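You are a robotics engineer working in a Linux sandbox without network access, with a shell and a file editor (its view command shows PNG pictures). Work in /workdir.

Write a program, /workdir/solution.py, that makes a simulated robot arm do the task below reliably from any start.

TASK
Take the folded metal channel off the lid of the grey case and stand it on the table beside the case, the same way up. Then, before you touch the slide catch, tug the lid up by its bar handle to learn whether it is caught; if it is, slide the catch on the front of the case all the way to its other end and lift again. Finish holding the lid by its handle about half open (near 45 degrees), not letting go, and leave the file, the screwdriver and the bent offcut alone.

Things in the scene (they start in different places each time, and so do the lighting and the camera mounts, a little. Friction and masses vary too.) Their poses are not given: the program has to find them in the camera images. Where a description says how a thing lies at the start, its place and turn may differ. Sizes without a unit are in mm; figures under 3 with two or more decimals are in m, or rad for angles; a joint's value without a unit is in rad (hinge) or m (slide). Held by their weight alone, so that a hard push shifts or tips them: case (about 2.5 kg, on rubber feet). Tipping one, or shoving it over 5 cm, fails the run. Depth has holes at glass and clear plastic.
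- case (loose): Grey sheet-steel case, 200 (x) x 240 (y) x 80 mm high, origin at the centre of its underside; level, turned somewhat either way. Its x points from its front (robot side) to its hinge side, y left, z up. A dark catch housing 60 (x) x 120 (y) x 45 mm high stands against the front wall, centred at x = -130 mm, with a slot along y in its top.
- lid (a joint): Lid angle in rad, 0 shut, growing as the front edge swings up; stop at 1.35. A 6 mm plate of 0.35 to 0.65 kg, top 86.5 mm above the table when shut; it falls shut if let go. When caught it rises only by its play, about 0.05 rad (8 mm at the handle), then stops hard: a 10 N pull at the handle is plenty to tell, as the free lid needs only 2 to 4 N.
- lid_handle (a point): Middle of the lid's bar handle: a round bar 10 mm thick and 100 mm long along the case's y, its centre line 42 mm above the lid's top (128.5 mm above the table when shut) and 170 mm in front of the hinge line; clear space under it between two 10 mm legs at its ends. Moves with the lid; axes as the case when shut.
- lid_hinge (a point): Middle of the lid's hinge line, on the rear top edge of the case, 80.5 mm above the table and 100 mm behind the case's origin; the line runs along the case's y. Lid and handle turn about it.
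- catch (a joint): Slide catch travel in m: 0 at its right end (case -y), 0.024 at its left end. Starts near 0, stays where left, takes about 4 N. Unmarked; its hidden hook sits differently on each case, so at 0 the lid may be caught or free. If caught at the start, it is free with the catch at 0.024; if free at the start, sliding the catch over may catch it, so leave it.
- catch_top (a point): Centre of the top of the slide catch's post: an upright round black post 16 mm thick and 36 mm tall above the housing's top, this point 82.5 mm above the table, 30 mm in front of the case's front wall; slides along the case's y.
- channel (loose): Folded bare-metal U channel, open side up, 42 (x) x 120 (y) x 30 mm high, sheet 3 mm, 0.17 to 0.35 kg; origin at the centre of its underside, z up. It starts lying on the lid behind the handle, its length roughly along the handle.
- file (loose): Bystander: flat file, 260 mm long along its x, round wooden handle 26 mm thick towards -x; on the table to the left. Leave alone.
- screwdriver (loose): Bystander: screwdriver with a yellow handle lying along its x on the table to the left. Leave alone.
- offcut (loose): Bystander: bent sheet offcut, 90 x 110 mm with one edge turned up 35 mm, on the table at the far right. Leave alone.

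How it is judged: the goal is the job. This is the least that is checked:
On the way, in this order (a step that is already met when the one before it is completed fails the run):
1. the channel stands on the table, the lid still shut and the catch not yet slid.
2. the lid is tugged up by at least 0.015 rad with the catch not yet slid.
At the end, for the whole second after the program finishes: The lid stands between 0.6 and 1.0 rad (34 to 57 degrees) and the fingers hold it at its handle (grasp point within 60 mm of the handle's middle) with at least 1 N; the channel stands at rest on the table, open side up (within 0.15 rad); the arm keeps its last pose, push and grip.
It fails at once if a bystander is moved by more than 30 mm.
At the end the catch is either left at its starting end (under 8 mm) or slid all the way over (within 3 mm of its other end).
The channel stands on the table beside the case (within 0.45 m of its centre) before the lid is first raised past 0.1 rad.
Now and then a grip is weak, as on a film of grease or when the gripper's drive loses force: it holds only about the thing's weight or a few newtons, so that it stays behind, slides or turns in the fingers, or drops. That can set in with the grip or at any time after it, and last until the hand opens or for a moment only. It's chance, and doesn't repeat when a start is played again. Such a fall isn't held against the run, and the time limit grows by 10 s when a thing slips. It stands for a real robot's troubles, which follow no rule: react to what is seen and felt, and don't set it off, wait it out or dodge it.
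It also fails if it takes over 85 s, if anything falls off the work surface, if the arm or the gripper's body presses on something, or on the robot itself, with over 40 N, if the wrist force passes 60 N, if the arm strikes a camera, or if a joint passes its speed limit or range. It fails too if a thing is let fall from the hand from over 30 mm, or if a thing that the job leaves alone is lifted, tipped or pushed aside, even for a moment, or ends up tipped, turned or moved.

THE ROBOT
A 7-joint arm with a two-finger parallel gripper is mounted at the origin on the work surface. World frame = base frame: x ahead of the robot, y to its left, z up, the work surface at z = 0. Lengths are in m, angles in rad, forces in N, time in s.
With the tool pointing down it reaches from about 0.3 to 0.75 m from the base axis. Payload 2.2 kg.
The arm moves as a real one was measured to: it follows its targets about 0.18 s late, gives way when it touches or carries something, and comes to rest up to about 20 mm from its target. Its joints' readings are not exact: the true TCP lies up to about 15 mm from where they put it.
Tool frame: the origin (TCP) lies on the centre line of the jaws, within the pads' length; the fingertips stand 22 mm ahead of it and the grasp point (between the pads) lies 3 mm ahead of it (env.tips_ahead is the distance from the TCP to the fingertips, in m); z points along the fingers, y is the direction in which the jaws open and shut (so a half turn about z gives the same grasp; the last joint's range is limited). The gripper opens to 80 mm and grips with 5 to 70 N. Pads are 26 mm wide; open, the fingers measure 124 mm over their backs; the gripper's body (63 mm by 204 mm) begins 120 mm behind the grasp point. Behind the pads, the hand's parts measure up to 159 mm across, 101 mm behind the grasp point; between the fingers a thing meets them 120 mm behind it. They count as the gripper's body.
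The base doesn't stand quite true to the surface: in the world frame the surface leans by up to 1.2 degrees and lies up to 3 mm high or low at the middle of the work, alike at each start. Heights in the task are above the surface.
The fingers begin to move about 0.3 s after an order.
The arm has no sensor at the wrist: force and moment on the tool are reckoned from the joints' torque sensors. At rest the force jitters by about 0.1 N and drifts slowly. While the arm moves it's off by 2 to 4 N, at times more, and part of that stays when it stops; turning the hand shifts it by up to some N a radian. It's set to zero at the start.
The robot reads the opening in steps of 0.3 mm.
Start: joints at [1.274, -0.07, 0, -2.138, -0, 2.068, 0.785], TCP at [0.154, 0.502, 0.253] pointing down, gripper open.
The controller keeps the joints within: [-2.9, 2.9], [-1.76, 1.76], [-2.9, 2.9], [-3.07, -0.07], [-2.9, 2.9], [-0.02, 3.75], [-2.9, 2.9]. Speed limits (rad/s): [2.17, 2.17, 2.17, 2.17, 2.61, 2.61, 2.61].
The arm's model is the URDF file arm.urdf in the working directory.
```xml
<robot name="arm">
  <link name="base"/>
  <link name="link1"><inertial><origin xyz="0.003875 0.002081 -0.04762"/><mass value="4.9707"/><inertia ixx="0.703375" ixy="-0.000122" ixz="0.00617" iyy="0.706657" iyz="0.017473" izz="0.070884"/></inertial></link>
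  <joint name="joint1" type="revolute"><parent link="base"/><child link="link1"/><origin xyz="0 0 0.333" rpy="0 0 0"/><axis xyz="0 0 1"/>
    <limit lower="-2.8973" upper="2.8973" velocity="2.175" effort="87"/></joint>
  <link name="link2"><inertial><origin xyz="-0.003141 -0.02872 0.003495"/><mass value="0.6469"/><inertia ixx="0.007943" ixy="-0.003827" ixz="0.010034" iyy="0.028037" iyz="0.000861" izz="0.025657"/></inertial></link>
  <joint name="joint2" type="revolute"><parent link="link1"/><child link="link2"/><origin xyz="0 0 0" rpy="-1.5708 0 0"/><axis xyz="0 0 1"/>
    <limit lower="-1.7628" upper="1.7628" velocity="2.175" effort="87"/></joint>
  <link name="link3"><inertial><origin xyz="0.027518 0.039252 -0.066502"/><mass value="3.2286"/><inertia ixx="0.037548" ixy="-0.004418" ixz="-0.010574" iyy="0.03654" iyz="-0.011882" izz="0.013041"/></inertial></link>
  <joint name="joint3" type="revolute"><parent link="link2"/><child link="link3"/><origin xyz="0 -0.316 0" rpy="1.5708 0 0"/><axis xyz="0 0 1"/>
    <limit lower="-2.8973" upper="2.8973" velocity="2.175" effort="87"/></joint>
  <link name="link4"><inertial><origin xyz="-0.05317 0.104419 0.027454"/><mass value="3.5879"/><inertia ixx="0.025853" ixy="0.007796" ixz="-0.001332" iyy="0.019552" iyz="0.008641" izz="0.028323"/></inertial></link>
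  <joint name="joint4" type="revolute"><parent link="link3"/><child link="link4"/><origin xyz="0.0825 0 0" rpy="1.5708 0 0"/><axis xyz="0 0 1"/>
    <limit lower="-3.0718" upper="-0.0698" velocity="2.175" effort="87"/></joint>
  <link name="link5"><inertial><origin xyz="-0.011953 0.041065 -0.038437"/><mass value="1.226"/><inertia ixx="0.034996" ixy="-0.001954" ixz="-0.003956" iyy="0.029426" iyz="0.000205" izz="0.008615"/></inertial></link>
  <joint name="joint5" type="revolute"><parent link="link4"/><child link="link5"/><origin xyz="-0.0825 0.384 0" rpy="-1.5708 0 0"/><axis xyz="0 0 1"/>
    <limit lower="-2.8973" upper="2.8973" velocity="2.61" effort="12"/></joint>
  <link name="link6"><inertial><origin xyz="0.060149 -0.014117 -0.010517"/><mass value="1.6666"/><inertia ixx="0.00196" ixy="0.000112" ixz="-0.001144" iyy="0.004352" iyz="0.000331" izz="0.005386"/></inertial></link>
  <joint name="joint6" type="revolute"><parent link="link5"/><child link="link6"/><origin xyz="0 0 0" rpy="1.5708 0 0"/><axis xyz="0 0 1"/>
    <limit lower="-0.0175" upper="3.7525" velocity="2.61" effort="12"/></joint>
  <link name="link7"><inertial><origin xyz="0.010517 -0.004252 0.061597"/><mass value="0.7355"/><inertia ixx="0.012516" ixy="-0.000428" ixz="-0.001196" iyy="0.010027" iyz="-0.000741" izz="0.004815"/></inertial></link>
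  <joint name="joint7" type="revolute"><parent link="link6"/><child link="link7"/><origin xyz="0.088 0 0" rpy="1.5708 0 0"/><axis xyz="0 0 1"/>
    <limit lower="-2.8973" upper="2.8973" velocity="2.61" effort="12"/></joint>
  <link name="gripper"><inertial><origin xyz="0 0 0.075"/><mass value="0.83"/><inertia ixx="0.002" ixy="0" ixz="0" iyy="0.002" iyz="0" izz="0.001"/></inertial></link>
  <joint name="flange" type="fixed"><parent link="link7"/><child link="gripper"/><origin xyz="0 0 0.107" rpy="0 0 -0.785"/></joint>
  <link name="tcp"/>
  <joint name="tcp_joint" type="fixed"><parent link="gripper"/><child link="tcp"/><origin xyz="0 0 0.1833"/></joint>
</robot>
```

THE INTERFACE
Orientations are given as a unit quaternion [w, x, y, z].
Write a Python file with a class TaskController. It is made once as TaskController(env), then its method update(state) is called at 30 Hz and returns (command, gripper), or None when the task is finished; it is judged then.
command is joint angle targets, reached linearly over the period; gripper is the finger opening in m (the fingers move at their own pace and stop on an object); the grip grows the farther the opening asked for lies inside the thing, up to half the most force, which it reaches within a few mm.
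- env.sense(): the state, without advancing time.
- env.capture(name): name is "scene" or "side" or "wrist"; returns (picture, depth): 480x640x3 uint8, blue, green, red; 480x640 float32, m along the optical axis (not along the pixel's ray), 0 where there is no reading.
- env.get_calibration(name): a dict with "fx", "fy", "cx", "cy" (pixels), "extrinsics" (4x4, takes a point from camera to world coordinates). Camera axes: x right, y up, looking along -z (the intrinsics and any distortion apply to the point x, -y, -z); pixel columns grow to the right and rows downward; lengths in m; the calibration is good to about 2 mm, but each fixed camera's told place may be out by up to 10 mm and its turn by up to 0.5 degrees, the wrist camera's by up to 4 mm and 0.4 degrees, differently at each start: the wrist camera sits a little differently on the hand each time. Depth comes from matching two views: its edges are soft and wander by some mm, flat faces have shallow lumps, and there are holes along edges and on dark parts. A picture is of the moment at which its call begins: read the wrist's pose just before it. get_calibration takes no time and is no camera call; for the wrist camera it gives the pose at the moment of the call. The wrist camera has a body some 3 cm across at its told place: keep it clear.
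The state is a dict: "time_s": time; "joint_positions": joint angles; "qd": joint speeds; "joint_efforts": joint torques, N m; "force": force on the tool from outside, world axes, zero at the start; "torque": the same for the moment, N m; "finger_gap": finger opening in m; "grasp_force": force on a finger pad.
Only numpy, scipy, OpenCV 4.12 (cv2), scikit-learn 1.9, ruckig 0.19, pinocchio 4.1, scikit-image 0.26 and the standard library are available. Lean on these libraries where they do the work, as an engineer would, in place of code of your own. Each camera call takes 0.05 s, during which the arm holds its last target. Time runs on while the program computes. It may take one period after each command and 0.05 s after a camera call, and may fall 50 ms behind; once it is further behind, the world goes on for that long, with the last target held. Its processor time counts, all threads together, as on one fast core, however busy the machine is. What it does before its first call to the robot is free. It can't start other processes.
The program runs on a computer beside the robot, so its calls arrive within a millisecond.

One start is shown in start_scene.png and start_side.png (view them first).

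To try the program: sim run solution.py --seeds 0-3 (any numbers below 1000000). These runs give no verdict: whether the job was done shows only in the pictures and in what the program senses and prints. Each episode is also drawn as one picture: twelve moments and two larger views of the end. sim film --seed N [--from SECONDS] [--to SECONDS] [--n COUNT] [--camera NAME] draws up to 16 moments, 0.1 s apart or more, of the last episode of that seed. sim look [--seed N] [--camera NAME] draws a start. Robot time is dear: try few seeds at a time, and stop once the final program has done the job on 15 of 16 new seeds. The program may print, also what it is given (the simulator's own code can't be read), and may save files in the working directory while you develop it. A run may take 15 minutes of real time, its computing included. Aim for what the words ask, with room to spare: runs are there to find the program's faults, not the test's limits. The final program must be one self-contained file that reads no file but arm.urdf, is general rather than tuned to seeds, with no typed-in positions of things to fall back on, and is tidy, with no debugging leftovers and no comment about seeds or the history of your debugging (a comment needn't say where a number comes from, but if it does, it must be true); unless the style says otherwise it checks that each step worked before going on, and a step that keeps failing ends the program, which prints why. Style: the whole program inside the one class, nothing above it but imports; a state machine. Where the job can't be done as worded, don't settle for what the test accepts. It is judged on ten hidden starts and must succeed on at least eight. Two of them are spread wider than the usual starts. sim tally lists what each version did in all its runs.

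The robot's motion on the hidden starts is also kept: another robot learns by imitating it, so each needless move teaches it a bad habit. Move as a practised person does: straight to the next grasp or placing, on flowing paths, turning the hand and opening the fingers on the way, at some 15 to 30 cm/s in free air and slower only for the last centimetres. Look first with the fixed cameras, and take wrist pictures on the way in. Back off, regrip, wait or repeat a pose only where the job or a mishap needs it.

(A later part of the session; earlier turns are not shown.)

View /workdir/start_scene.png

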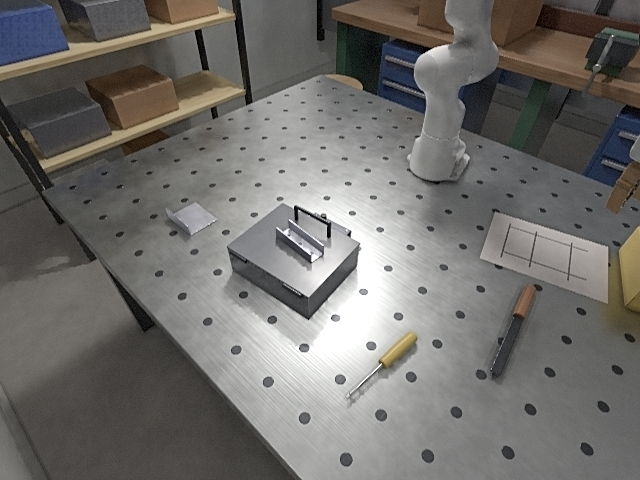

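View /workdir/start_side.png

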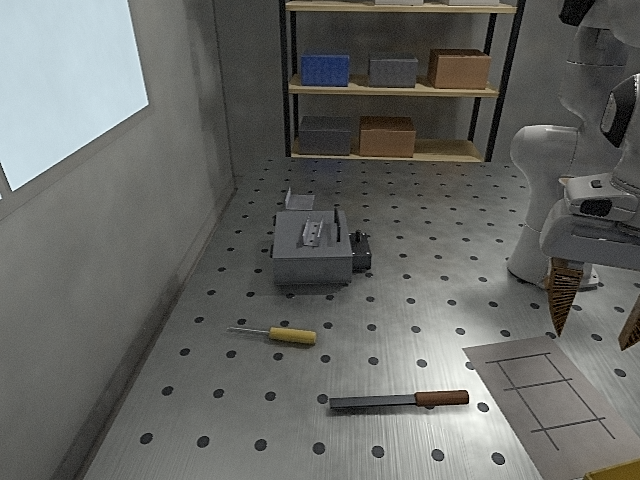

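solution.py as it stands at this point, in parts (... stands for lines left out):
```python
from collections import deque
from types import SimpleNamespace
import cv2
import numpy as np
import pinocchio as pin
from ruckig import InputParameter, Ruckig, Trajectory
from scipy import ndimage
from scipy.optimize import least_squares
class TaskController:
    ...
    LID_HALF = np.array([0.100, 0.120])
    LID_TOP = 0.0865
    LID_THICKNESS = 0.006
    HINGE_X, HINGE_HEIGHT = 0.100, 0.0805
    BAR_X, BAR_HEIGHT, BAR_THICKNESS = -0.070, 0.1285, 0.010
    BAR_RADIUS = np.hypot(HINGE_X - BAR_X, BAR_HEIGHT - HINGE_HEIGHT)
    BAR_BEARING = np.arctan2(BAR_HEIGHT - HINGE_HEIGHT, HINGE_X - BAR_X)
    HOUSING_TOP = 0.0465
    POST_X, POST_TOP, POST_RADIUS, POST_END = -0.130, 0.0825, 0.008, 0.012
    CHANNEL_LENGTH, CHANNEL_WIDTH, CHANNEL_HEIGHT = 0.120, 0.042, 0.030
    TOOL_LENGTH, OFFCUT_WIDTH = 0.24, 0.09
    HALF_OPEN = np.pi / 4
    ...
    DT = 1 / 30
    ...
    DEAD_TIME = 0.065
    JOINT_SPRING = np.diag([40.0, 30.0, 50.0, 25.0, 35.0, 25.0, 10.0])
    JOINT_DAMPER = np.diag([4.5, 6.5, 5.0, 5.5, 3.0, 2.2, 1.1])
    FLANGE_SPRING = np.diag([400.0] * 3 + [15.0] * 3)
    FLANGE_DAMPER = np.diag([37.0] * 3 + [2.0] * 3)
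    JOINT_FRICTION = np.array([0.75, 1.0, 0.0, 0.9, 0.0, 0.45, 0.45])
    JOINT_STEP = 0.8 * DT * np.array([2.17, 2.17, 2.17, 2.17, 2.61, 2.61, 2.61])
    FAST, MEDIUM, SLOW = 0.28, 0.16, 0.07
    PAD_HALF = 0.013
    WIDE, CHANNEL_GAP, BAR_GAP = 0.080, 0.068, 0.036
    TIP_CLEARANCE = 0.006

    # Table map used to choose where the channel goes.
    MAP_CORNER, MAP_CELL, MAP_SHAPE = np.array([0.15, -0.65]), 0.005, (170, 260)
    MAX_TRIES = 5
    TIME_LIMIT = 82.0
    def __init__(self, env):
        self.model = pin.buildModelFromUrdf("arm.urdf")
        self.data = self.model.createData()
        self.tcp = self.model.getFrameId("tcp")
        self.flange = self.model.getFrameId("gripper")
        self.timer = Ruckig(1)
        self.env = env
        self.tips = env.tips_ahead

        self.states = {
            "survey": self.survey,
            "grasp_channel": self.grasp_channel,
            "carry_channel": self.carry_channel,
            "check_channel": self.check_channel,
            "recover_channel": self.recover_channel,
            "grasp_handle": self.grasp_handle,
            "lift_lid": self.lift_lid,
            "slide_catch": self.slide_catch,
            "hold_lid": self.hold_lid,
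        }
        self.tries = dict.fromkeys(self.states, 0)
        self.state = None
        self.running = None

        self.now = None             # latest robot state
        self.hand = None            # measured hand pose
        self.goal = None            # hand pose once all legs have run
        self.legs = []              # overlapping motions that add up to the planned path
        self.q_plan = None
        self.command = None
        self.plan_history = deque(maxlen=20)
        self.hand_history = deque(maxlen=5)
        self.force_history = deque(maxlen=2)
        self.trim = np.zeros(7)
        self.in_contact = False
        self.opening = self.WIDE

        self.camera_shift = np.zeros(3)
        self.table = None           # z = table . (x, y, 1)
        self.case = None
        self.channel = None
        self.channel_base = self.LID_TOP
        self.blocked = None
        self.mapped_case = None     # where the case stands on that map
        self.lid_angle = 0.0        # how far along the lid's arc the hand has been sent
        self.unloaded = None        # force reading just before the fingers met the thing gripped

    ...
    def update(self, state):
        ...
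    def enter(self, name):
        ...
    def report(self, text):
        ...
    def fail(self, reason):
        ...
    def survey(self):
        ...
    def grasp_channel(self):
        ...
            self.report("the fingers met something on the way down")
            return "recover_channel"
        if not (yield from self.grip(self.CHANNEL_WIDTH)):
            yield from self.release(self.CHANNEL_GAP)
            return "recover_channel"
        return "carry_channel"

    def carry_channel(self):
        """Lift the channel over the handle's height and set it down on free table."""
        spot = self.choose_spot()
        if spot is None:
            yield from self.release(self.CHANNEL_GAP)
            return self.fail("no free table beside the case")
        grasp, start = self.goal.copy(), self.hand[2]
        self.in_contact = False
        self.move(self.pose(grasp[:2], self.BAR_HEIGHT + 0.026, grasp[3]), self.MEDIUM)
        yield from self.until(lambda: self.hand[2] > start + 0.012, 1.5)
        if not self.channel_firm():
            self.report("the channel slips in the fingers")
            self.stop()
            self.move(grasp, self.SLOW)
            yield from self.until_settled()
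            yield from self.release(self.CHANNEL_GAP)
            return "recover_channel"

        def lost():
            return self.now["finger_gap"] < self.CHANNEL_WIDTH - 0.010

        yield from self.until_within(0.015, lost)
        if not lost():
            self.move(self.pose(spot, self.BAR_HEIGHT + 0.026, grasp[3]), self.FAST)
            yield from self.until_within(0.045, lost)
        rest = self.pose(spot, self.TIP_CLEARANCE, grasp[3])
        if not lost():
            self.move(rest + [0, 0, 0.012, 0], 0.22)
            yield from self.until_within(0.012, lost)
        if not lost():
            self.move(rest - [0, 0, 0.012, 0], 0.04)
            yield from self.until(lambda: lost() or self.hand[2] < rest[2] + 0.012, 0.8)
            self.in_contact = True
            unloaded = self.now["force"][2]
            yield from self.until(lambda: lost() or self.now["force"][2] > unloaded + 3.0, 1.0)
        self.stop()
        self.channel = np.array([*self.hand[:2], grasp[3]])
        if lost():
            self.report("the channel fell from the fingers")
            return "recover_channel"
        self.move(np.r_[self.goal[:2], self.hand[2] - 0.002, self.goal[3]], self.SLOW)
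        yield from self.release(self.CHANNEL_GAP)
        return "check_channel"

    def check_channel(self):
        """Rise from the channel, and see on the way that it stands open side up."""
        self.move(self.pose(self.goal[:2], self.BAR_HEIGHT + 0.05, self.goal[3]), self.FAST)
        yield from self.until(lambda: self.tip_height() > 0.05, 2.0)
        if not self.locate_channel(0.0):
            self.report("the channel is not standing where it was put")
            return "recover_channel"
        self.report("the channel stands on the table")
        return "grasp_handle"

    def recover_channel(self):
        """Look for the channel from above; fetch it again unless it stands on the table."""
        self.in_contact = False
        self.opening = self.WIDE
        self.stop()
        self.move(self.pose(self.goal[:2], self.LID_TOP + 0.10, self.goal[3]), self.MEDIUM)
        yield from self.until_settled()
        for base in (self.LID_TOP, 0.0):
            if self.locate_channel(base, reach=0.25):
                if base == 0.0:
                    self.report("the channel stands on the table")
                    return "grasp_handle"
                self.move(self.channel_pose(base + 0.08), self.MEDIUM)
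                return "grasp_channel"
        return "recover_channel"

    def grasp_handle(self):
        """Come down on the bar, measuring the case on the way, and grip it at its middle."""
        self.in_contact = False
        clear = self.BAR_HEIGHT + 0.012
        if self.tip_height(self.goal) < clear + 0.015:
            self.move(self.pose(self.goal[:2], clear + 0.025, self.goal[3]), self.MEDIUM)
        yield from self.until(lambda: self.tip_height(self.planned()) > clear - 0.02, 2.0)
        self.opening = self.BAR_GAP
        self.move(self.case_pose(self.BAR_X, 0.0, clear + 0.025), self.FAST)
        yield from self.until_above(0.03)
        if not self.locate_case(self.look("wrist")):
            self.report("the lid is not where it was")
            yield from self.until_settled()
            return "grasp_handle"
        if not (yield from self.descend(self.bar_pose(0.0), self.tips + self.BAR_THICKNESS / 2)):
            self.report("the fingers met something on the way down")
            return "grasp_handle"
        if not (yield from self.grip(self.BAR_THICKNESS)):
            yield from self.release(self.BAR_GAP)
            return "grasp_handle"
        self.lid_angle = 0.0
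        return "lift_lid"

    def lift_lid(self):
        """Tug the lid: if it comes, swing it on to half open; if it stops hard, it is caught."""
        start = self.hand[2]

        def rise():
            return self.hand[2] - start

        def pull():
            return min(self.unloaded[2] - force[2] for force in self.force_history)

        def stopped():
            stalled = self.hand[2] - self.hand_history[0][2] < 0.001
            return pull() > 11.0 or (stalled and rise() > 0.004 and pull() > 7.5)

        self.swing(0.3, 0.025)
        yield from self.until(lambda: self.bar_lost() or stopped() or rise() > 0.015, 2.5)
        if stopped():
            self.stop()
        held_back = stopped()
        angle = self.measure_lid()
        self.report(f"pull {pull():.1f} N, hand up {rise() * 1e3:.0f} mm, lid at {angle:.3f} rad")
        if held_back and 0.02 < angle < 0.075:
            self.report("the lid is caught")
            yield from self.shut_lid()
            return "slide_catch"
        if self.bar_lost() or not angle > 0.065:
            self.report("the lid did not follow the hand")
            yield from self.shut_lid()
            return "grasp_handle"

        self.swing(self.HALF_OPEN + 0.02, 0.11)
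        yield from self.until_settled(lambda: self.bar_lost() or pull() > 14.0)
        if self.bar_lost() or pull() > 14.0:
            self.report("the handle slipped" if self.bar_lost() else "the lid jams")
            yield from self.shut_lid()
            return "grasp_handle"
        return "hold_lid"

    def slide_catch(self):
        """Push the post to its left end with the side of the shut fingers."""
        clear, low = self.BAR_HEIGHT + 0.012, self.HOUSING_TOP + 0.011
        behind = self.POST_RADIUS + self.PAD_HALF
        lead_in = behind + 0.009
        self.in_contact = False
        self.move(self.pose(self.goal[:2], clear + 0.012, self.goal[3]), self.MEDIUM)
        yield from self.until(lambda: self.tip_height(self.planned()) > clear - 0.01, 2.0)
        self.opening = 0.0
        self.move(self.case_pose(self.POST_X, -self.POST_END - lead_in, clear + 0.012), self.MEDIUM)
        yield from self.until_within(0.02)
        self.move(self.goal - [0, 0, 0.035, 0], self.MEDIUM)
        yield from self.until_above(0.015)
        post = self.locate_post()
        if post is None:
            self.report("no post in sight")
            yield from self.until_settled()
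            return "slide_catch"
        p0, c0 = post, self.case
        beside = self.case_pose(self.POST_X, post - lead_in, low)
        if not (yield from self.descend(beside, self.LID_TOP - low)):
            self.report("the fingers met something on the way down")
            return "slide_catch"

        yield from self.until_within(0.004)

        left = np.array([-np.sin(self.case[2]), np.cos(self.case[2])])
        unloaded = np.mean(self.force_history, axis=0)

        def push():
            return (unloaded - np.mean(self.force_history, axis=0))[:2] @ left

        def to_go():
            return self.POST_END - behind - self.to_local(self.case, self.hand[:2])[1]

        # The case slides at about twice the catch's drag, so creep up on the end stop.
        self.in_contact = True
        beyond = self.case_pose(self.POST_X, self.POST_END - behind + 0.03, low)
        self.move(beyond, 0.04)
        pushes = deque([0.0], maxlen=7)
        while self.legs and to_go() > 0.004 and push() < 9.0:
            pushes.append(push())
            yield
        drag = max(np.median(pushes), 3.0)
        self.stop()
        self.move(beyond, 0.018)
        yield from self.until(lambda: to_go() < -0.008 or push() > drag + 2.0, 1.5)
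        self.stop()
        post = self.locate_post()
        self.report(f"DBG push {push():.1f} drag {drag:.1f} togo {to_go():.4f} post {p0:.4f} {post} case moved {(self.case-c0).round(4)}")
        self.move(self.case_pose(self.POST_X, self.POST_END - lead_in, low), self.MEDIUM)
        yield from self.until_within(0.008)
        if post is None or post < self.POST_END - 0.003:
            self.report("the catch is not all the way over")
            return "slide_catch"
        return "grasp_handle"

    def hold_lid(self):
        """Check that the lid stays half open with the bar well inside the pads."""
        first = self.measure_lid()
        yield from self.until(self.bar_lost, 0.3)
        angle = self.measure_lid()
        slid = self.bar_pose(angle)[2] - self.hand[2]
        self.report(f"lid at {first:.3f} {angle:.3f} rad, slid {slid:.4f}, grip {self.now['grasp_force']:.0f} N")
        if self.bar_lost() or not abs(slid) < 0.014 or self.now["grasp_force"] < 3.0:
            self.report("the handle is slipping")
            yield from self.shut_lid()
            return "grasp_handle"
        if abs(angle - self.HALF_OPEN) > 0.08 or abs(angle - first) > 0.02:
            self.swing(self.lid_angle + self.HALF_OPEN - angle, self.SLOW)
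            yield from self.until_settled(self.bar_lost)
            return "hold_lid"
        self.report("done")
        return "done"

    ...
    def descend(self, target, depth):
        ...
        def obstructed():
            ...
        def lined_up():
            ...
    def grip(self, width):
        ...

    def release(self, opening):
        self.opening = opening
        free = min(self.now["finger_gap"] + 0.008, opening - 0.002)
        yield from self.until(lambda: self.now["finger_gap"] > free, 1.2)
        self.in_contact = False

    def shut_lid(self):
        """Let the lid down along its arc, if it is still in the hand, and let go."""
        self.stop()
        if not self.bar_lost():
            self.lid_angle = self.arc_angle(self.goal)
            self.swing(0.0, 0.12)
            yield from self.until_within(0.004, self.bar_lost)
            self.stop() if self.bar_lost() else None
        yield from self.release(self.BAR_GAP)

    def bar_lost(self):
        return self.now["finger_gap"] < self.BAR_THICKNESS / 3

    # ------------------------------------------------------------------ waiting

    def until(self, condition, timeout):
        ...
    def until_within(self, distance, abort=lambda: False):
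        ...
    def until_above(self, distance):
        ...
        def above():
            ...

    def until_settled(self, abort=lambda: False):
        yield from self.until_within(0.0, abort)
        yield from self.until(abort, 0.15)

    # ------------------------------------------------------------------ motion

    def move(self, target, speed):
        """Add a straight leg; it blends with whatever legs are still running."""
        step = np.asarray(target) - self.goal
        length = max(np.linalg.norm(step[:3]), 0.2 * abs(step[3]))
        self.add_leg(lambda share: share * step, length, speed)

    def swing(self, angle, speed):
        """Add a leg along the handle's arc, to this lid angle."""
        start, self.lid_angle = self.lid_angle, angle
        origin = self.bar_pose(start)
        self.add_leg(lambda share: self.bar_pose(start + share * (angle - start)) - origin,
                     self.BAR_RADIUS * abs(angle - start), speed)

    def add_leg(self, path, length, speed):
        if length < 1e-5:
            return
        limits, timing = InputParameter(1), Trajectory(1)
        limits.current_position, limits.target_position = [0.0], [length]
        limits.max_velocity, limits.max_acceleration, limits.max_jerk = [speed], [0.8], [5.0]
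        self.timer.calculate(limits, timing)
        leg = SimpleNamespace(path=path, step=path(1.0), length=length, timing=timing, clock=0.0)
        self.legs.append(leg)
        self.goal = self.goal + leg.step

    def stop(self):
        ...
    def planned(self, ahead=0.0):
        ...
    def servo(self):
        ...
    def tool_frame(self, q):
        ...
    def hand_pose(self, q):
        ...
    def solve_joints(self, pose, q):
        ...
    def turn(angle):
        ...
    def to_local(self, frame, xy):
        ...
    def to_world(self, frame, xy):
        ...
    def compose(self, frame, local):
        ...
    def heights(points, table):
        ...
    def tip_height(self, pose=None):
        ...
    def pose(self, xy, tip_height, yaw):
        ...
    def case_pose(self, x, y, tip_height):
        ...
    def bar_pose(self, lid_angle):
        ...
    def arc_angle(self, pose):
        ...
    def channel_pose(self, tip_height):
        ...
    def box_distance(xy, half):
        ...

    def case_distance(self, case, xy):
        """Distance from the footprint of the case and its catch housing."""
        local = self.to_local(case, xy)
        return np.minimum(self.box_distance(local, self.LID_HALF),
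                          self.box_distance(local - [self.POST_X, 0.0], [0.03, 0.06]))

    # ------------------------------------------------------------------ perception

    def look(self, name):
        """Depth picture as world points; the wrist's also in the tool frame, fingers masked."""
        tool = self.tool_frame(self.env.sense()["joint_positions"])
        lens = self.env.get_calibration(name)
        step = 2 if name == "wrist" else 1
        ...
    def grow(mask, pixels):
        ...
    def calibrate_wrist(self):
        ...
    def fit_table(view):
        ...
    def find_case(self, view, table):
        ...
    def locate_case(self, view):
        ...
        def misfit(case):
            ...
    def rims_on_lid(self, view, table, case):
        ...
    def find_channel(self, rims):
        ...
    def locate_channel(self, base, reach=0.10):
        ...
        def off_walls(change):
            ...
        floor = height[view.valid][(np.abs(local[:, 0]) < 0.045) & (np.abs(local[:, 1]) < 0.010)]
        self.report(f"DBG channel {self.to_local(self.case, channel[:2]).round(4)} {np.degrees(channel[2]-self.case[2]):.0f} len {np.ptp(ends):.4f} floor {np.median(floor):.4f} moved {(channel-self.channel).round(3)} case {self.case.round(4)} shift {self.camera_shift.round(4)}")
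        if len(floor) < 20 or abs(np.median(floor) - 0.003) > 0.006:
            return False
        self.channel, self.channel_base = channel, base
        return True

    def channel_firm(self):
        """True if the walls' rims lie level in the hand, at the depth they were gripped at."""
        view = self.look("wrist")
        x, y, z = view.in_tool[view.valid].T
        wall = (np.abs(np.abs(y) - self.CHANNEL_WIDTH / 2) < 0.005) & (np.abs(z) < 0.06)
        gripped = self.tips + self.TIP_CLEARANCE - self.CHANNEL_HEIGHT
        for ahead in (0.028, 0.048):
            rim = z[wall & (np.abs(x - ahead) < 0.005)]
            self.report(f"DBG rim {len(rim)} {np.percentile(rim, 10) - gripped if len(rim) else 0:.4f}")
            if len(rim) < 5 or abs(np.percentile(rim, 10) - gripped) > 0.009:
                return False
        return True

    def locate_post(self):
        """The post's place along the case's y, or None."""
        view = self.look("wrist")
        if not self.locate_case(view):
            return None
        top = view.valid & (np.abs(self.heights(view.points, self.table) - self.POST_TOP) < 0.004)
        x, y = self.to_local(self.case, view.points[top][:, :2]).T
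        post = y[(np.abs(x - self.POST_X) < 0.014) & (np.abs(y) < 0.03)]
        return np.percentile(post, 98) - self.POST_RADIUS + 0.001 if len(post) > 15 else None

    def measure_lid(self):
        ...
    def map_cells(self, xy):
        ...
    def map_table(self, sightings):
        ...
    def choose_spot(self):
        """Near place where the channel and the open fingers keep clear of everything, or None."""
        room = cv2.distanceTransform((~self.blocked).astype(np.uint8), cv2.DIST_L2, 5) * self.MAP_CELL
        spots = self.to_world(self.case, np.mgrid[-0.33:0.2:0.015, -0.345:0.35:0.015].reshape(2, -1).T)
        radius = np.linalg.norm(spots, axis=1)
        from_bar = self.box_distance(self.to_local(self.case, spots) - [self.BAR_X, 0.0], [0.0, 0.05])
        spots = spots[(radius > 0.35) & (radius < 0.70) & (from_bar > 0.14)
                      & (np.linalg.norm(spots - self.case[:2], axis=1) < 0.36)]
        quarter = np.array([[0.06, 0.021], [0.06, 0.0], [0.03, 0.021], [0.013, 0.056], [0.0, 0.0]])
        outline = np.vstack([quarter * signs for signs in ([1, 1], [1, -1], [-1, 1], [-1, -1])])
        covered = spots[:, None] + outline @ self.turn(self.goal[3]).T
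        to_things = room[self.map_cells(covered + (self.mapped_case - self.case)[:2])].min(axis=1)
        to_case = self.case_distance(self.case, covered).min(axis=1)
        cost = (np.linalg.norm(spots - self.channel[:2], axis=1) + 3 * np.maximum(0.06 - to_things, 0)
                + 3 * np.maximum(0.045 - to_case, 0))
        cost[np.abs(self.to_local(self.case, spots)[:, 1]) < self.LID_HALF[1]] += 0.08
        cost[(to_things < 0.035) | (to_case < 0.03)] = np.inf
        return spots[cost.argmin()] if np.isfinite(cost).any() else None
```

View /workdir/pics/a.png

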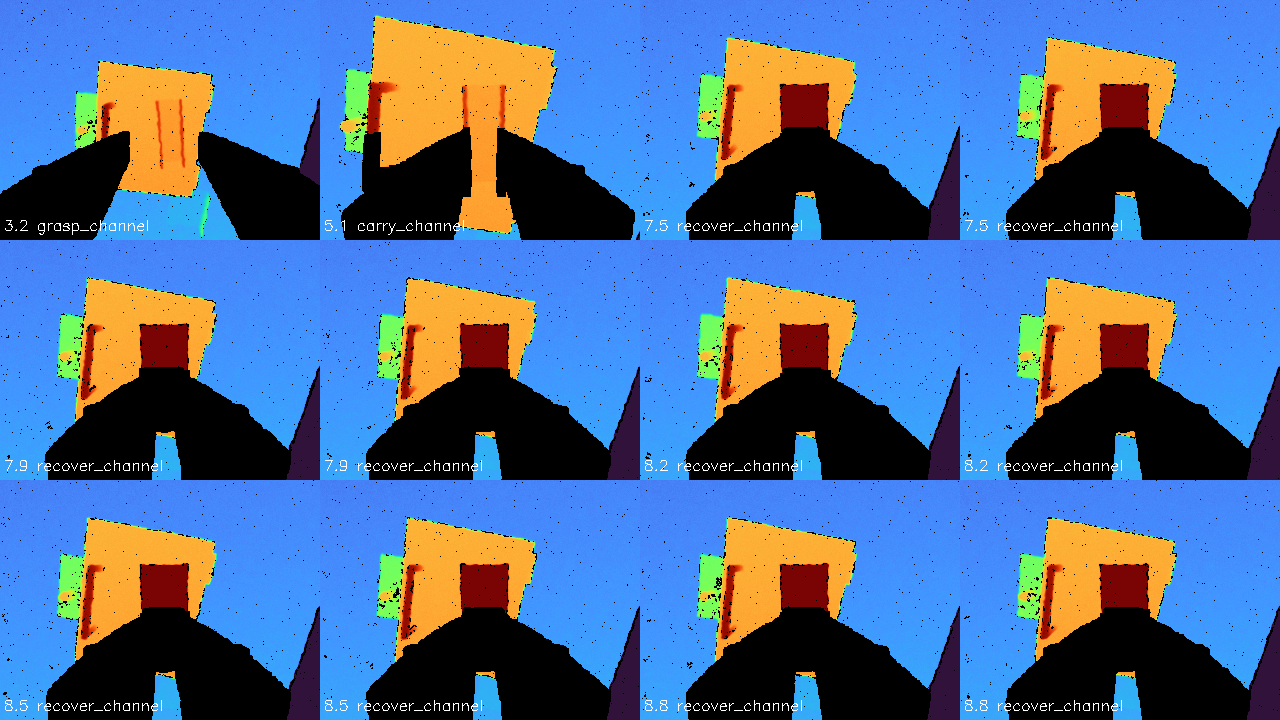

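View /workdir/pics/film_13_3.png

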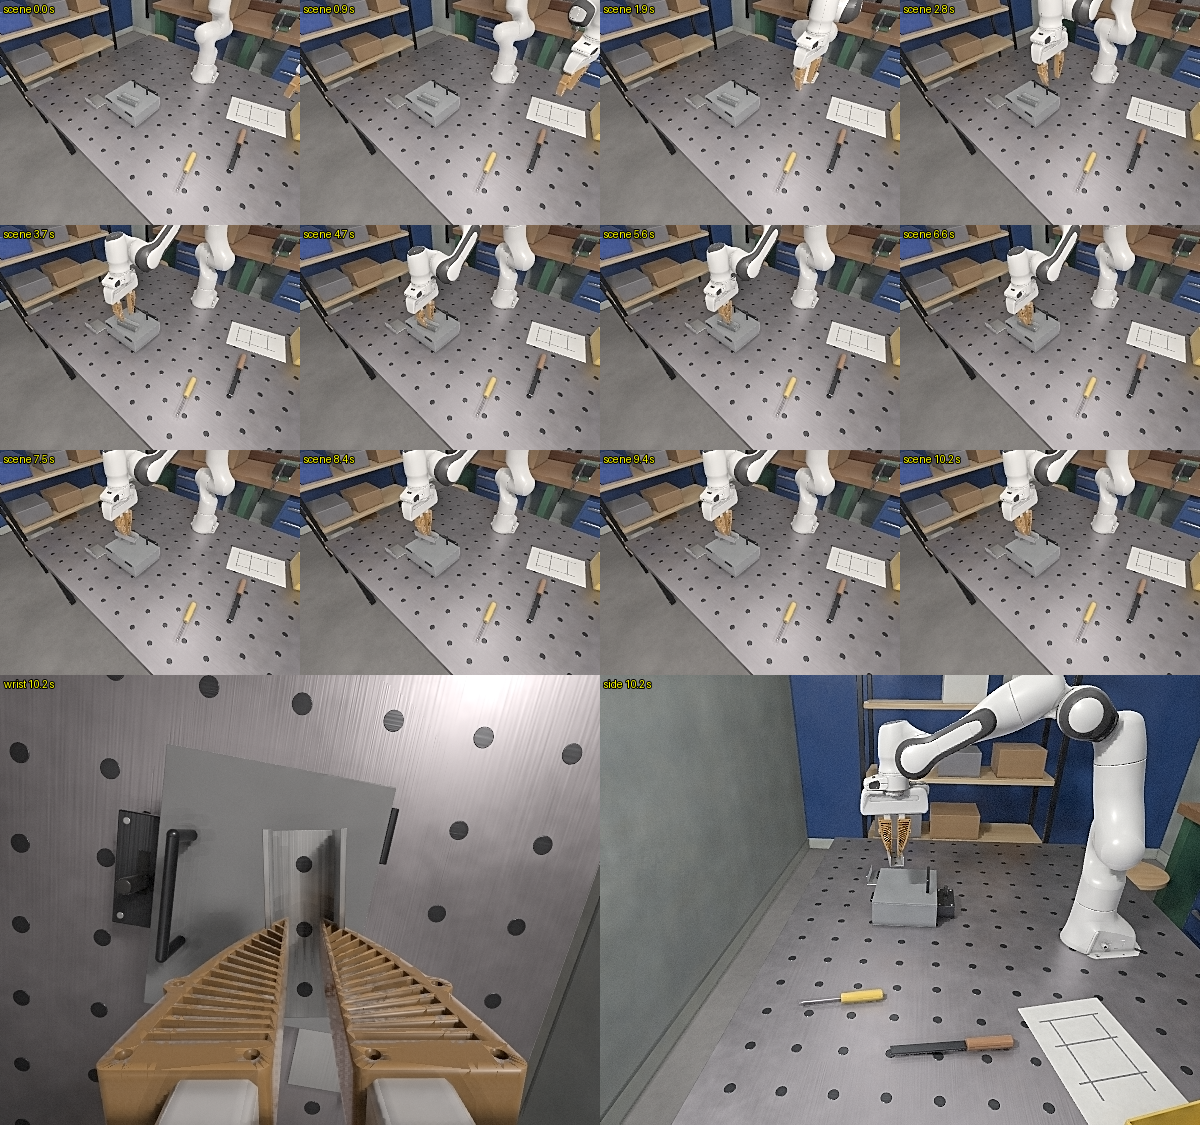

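```bash
cd /workdir; cat > dev/lib.py <<'E'
s=open('solution.py').read()
def rep(a,b):
    global s
    assert s.count(a)==1,(a,s.count(a));s=s.replace(a,b)
def between(a,b,new):
    global s
    i=s.index(a);j=s.index(b,i);s=s[:i]+new+s[j:]
def save(): open('solution.py','w').write(s)
E
cat > dev/ed.py <<'E'
exec(open('dev/lib.py').read())
between("    def carry_channel","    def check_channel",'''    def carry_channel(self):
        """Lift the channel, see that it comes along, and take it over a free spot of table."""
        grasp, start = self.goal.copy(), self.hand[2]
        spot = self.choose_spot()
        if spot is None:
            yield from self.release(self.CHANNEL_GAP)
            return self.fail("no free table beside the case")
        swept = np.linspace(grasp[:2], spot, 20)[:, None] + self.footprint()
        height = self.LID_TOP + 0.038 if self.bar_distance(swept).min() > 0.02 else self.BAR_HEIGHT + 0.03
        self.in_contact = False
        self.move(self.pose(grasp[:2], height, grasp[3]), self.MEDIUM)
        yield from self.until(lambda: self.hand[2] > start + 0.012, 1.5)
        sag = self.channel_sag()
        if not sag < 0.008:
            self.report("the channel slips in the fingers")
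            if sag < 0.012:
                self.stop()
                self.move(grasp + [0, 0, sag, 0], self.SLOW)
                yield from self.until_settled(self.channel_lost)
            yield from self.release(self.CHANNEL_GAP)
            return "recover_channel"

        yield from self.until_within(0.015)
        if not self.channel_lost():
            self.move(self.pose(spot, height, grasp[3]), self.FAST)
            yield from self.until_within(0.04, self.channel_lost)
        return "place_channel"

    def place_channel(self):
        """Lower the channel until the table takes its weight, and let go."""
        rest = self.pose(self.goal[:2], self.TIP_CLEARANCE, self.goal[3])
        loaded = self.now["force"][2]

        def ended(extra):
            return self.channel_lost() or self.now["force"][2] > loaded + extra

        if not self.channel_lost():
            self.move(rest + [0, 0, 0.012, 0], 0.2)
            yield from self.until_within(0.012, lambda: ended(8.0))
        if not ended(8.0):
            self.move(rest - [0, 0, 0.014, 0], 0.04)
            yield from self.until(lambda: ended(8.0) or self.hand[2] < rest[2] + 0.008, 1.0)
            self.in_contact = True
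            yield from self.until(lambda: ended(4.0) and (ended(8.0) or self.hand[2] < rest[2] + 0.008), 1.0)
        self.channel = np.r_[self.hand[:2], self.goal[3]]
        if self.channel_lost():
            self.report("the channel fell from the fingers")
            return "recover_channel"
        self.stop()
        yield from self.release(self.CHANNEL_GAP)
        return "check_channel"

''')
rep('''            "check_channel":''','''            "place_channel": self.place_channel,
            "check_channel":''')
rep('''        self.opening = self.WIDE
        self.stop()
        self.move(self.pose(self.goal[:2], self.LID_TOP + 0.10, self.goal[3]), self.MEDIUM)
        yield from self.until_settled()
''','''        self.stop()
        over = self.pose(self.goal[:2], self.LID_TOP + 0.05 + 0.03 * self.tries[self.state], self.goal[3])
        self.move(over, self.MEDIUM)
        yield from self.until(lambda: self.tip_height() > self.channel_base + 0.04, 2.0)
        self.opening = self.WIDE
        yield from self.until_settled()
        yield from self.until(lambda: self.now["finger_gap"] > self.CHANNEL_GAP, 1.5)
''')
rep("self.move(self.channel_pose(base + 0.08), self.MEDIUM)","self.move(self.channel_pose(self.tip_height(self.goal)), self.MEDIUM)")
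rep('''    def bar_lost''','''    def channel_lost(self):
        return self.now["finger_gap"] < self.CHANNEL_WIDTH - 0.016

    def bar_lost''')
between("    def channel_firm","    def locate_post",'''    def channel_sag(self):
        """How far the rims that the wrist camera sees have slid or turned since they were gripped."""
        view = self.look("wrist")
        x, y, z = view.in_tool[view.valid].T
        wall = (np.abs(np.abs(y) - self.CHANNEL_WIDTH / 2) < 0.005) & (np.abs(z) < 0.06)
        rims = [z[wall & (np.abs(x - ahead) < 0.005)] for ahead in (0.028, 0.048)]
        if min(map(len, rims)) < 5:
            return np.inf
        gripped = self.tips + self.TIP_CLEARANCE - self.CHANNEL_HEIGHT
        return max(abs(np.percentile(rim, 10) - gripped) for rim in rims)

''')
between("        from_bar =","        to_things",'''        spots = spots[(radius > 0.35) & (radius < 0.70) & (self.bar_distance(spots) > 0.14)
                      & (np.linalg.norm(spots - self.case[:2], axis=1) < 0.36)]
        covered = spots[:, None] + self.footprint()
''')
rep('''    # ------------------------------------------------------------------ perception''','''    def bar_distance(self, xy):
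        return self.box_distance(self.to_local(self.case, xy) - [self.BAR_X, 0.0], [0.005, 0.055])

    def footprint(self):
        """Outline of the held channel and the opened fingers, as offsets from the hand."""
        quarter = np.array([[0.06, 0.0], [0.06, 0.021], [0.03, 0.021], [0.013, 0.056], [0.0, 0.0]])
        outline = np.vstack([quarter * signs for signs in ([1, 1], [1, -1], [-1, 1], [-1, -1])])
        return outline @ self.turn(self.goal[3]).T

    # ------------------------------------------------------------------ perception''')
# entry speeds
rep("def move(self, target, speed):","def move(self, target, speed, entry_speed=0.0):")
rep("share * step, length, speed)","share * step, length, speed, entry_speed)")
between("    def swing(","        if length < 1e-5",'''    def swing(self, angle, speed, entry_speed=0.0):
        """Add a leg along the handle's arc, to this lid angle."""
        start = self.arc_angle(self.goal)
        origin = self.bar_pose(start)
        self.add_leg(lambda share: self.bar_pose(start + share * (angle - start)) - origin,
                     self.BAR_RADIUS * abs(angle - start), speed, entry_speed)

    def add_leg(self, path, length, speed, entry_speed):
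''')
rep("        limits.max_velocity,","        limits.current_velocity = [entry_speed]\n        limits.max_velocity,")
rep("        self.lid_angle = 0.0        # how far along the lid's arc the hand has been sent\n","")
rep("        self.lid_angle = 0.0\n","")
rep("self.swing(self.lid_angle + self.HALF","self.swing(self.arc_angle(self.goal) + self.HALF")
between("    def shut_lid","    def channel_lost",'''    def shut_lid(self):
        """Let the lid down along its arc, if it is still in the hand, and let go."""
        self.stop()
        if not self.bar_lost():
            self.swing(0.0, 0.12)
            yield from self.until_within(0.004, self.bar_lost)
        if self.bar_lost():
            self.stop()
        yield from self.release(self.BAR_GAP)

''')
between("        start = self.hand[2]\n\n        def rise","    def slide_catch",'''        start = self.hand[2]
        weights = []    # pulls felt while the lid rises through its play

        def rise():
            return self.hand[2] - start

        def pull():
            return min(self.unloaded[2] - force[2] for force in self.force_history)

        def stopped():
            stalled = self.hand[2] - self.hand_history[0][2] < 0.0015
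            harder = weights and pull() > max(np.median(weights) + 2.5, 7.0)
            return pull() > 13.0 or (stalled and harder and rise() > 0.004)

        self.swing(0.03, self.SLOW)     # takes up the arm's give
        self.swing(0.35, self.TUG)
        while self.legs and not (self.bar_lost() or stopped() or rise() > 0.015):
            if 0.001 < rise() < 0.005:
                weights.append(pull())
            yield
        if stopped():
            self.stop()
        angle = self.measure_lid()
        self.report(f"pull {pull():.1f} N, hand up {rise() * 1e3:.0f} mm, lid at {angle:.3f} rad DBG {np.median(weights):.1f}")
        if stopped() and 0.025 < angle < 0.08:
            self.report("the lid is caught")
            yield from self.shut_lid()
            return "slide_catch"
        if self.bar_lost() or not angle > 0.07:
            self.report("the lid did not follow the hand")
            yield from self.shut_lid()
            return "grasp_handle"

        self.stop()
        self.swing(self.HALF_OPEN + 0.05, 0.12, self.TUG)
        yield from self.until_settled(lambda: self.bar_lost() or pull() > 15.0)
        if self.bar_lost() or pull() > 15.0:
            self.report("the handle slipped" if self.bar_lost() else "the lid jams")
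            yield from self.shut_lid()
            return "grasp_handle"
        return "hold_lid"

''')
rep("FAST, MEDIUM, SLOW = 0.28, 0.16, 0.07","FAST, MEDIUM, SLOW, TUG = 0.28, 0.18, 0.07, 0.025")
rep("to_go() > 0.004","to_go() > 0.007")
rep("self.move(beyond, 0.018)","self.move(beyond, 0.018, 0.018)")
save()
E
python dev/ed.py; cat solution.py dev/tail.py > dev/t.py; sim run dev/t.py --seeds 3-8
```

```text
seed 3: ran (28.93 s)
  peaks (forces smoothed over 0.04 s; joint_speed as a share of its limit): {'wrist_N': 10.46, 'joint_speed': 0.33}
  printed:
      3.2 s  grasp_channel: DBG channel [0.0381 0.0089] 100 len 0.1223 floor 0.0030 moved [ 0.005 -0.007  0.056] case [ 0.5554 -0.1588 -0.0092] shift [-0.0002 -0.0004  0.    ]
      8.1 s  check_channel: DBG channel [0.0462 0.2281] 100 len 0.1215 floor 0.0028 moved [0.    0.002 0.005] case [ 0.5554 -0.1588 -0.0092] shift [-0.0002 -0.0004  0.    ]
      8.1 s  check_channel: the channel stands on the table
     11.6 s  lift_lid: pull 11.7 N, hand up 8 mm, lid at 0.045 rad DBG 3.9
     11.6 s  lift_lid: the lid is caught
     15.5 s  slide_catch: DBG push 8.2 drag 5.9 togo -0.0021 post -0.0091 None case moved [0. 0. 0.]
     15.8 s  slide_catch: the catch is not all the way over
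     18.4 s  slide_catch: DBG push 5.3 drag 3.0 togo -0.0021 post 0.0110 None case moved [0. 0. 0.]
     18.7 s  slide_catch: the catch is not all the way over
     21.2 s  slide_catch: DBG push 5.0 drag 3.0 togo -0.0026 post 0.0115 None case moved [0. 0. 0.]
     21.6 s  slide_catch: the catch is not all the way over
     24.3 s  slide_catch: DBG push 5.1 drag 3.0 togo -0.0025 post 0.0109 None case moved [0. 0. 0.]
     24.7 s  slide_catch: the catch is not all the way over
     27.3 s  slide_catch: DBG push 5.4 drag 3.0 togo -0.0026 post 0.0112 None case moved [0. 0. 0.]
     27.6 s  slide_catch: the catch is not all the way over
     27.6 s  slide_catch: giving up, slide_catch did not work in 5 tries
    LOG 12636
seed 4: ran (15.17 s)
  peaks (forces smoothed over 0.04 s; joint_speed as a share of its limit): {'wrist_N': 5.94, 'joint_speed': 0.48}
  printed:
      2.9 s  grasp_channel: DBG channel [0.0399 0.0378] 117 len 0.1222 floor 0.0033 moved [ 0.012 -0.     0.059] case [ 0.6451  0.0415 -0.2036] shift [-0.001  -0.0003  0.    ]
      8.3 s  check_channel: DBG channel [-0.2529  0.1238] 117 len 0.1217 floor 0.0028 moved [0.001 0.003 0.001] case [ 0.6451  0.0415 -0.2036] shift [-0.001  -0.0003  0.    ]
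      8.3 s  check_channel: the channel stands on the table
     12.0 s  lift_lid: pull 6.3 N, hand up 15 mm, lid at 0.088 rad DBG 5.2
     13.8 s  hold_lid: lid at 0.767 0.767 rad, slid -0.0018, grip 35 N
     13.8 s  hold_lid: done
    LOG 17645
seed 5: ran (15.07 s)
  peaks (forces smoothed over 0.04 s; joint_speed as a share of its limit): {'wrist_N': 5.76, 'joint_speed': 0.45}
  printed:
      3.0 s  grasp_channel: DBG channel [0.0312 0.0263] 53 len 0.1203 floor 0.0034 moved [ 0.008  0.001 -0.032] case [ 0.6208 -0.0206 -0.3901] shift [-0.0026 -0.0014  0.    ]
      8.2 s  check_channel: DBG channel [-0.0455  0.2244] 52 len 0.1237 floor 0.0028 moved [-0.001 -0.001 -0.004] case [ 0.6208 -0.0206 -0.3901] shift [-0.0026 -0.0014  0.    ]
      8.2 s  check_channel: the channel stands on the table
     11.9 s  lift_lid: pull 6.3 N, hand up 16 mm, lid at 0.094 rad DBG 5.6
     13.7 s  hold_lid: lid at 0.767 0.767 rad, slid 0.0005, grip 35 N
     13.7 s  hold_lid: done
    LOG 60326
seed 6: ran (14.57 s)
  peaks (forces smoothed over 0.04 s; joint_speed as a share of its limit): {'wrist_N': 5.99, 'joint_speed': 0.48}
  printed:
      2.9 s  grasp_channel: DBG channel [0.0182 0.0412] 53 len 0.1218 floor 0.0031 moved [ 0.008 -0.009  0.087] case [ 0.5843 -0.0743  0.1496] shift [ 0.0003 -0.0014  0.    ]
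      7.7 s  check_channel: DBG channel [0.0179 0.2271] 53 len 0.1213 floor 0.0028 moved [ 0.002  0.002 -0.003] case [ 0.5843 -0.0743  0.1496] shift [ 0.0003 -0.0014  0.    ]
      7.7 s  check_channel: the channel stands on the table
     11.4 s  lift_lid: pull 5.0 N, hand up 15 mm, lid at 0.085 rad DBG 4.3
     13.2 s  hold_lid: lid at 0.774 0.774 rad, slid -0.0020, grip 35 N
     13.2 s  hold_lid: done
    LOG 4942
seed 7: ran (25.37 s)
  peaks (forces smoothed over 0.04 s; joint_speed as a share of its limit): {'wrist_N': 9.62, 'joint_speed': 0.5}
  printed:
      2.8 s  grasp_channel: DBG channel [-0.0104  0.0284] 91 len 0.1224 floor 0.0028 moved [ 0.01  -0.008  0.015] case [ 0.6219  0.0024 -0.6598] shift [-0.0001  0.0008  0.    ]
      8.1 s  check_channel: DBG channel [-0.2208 -0.1303] 91 len 0.1191 floor 0.0028 moved [0.003 0.001 0.003] case [ 0.6219  0.0024 -0.6598] shift [-0.0001  0.0008  0.    ]
      8.1 s  check_channel: the channel stands on the table
     11.4 s  lift_lid: pull 10.4 N, hand up 8 mm, lid at 0.042 rad DBG 4.3
     11.4 s  lift_lid: the lid is caught
     15.6 s  slide_catch: DBG push 8.1 drag 6.0 togo -0.0019 post -0.0119 None case moved [0. 0. 0.]
     15.9 s  slide_catch: the catch is not all the way over
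     18.4 s  slide_catch: DBG push 5.2 drag 3.0 togo 0.0005 post 0.0116 0.011592921487291331 case moved [-0.0022  0.0027 -0.0128]
     22.2 s  lift_lid: pull 5.8 N, hand up 15 mm, lid at 0.082 rad DBG 5.1
     24.0 s  hold_lid: lid at 0.773 0.773 rad, slid -0.0021, grip 35 N
     24.0 s  hold_lid: done
    LOG 23182
seed 8: ran (14.5 s)
  peaks (forces smoothed over 0.04 s; joint_speed as a share of its limit): {'wrist_N': 5.5, 'joint_speed': 0.44}
  printed:
      2.5 s  grasp_channel: DBG channel [0.0592 0.0398] 88 len 0.1224 floor 0.0032 moved [ 0.008  0.009 -0.043] case [0.5794 0.1248 0.1831] shift [0.0011 0.0012 0.    ]
      7.8 s  check_channel: DBG channel [-0.1907  0.1681] 87 len 0.1218 floor 0.0027 moved [ 0.001  0.003 -0.006] case [0.5794 0.1248 0.1831] shift [0.0011 0.0012 0.    ]
      7.8 s  check_channel: the channel stands on the table
     11.3 s  lift_lid: pull 4.8 N, hand up 15 mm, lid at 0.084 rad DBG 4.0
     13.2 s  hold_lid: lid at 0.769 0.769 rad, slid -0.0006, grip 35 N
     13.2 s  hold_lid: done
    LOG 88332
seed 3 drawn, picture: /workdir/pics/film_19_3.png
seed 4 drawn, picture: /workdir/pics/film_19_4.png
seed 5 drawn, picture: /workdir/pics/film_19_5.png
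seed 6 drawn, picture: /workdir/pics/film_19_6.png
seed 7 drawn, picture: /workdir/pics/film_19_7.png
seed 8 drawn, picture: /workdir/pics/film_19_8.png
6 run
```

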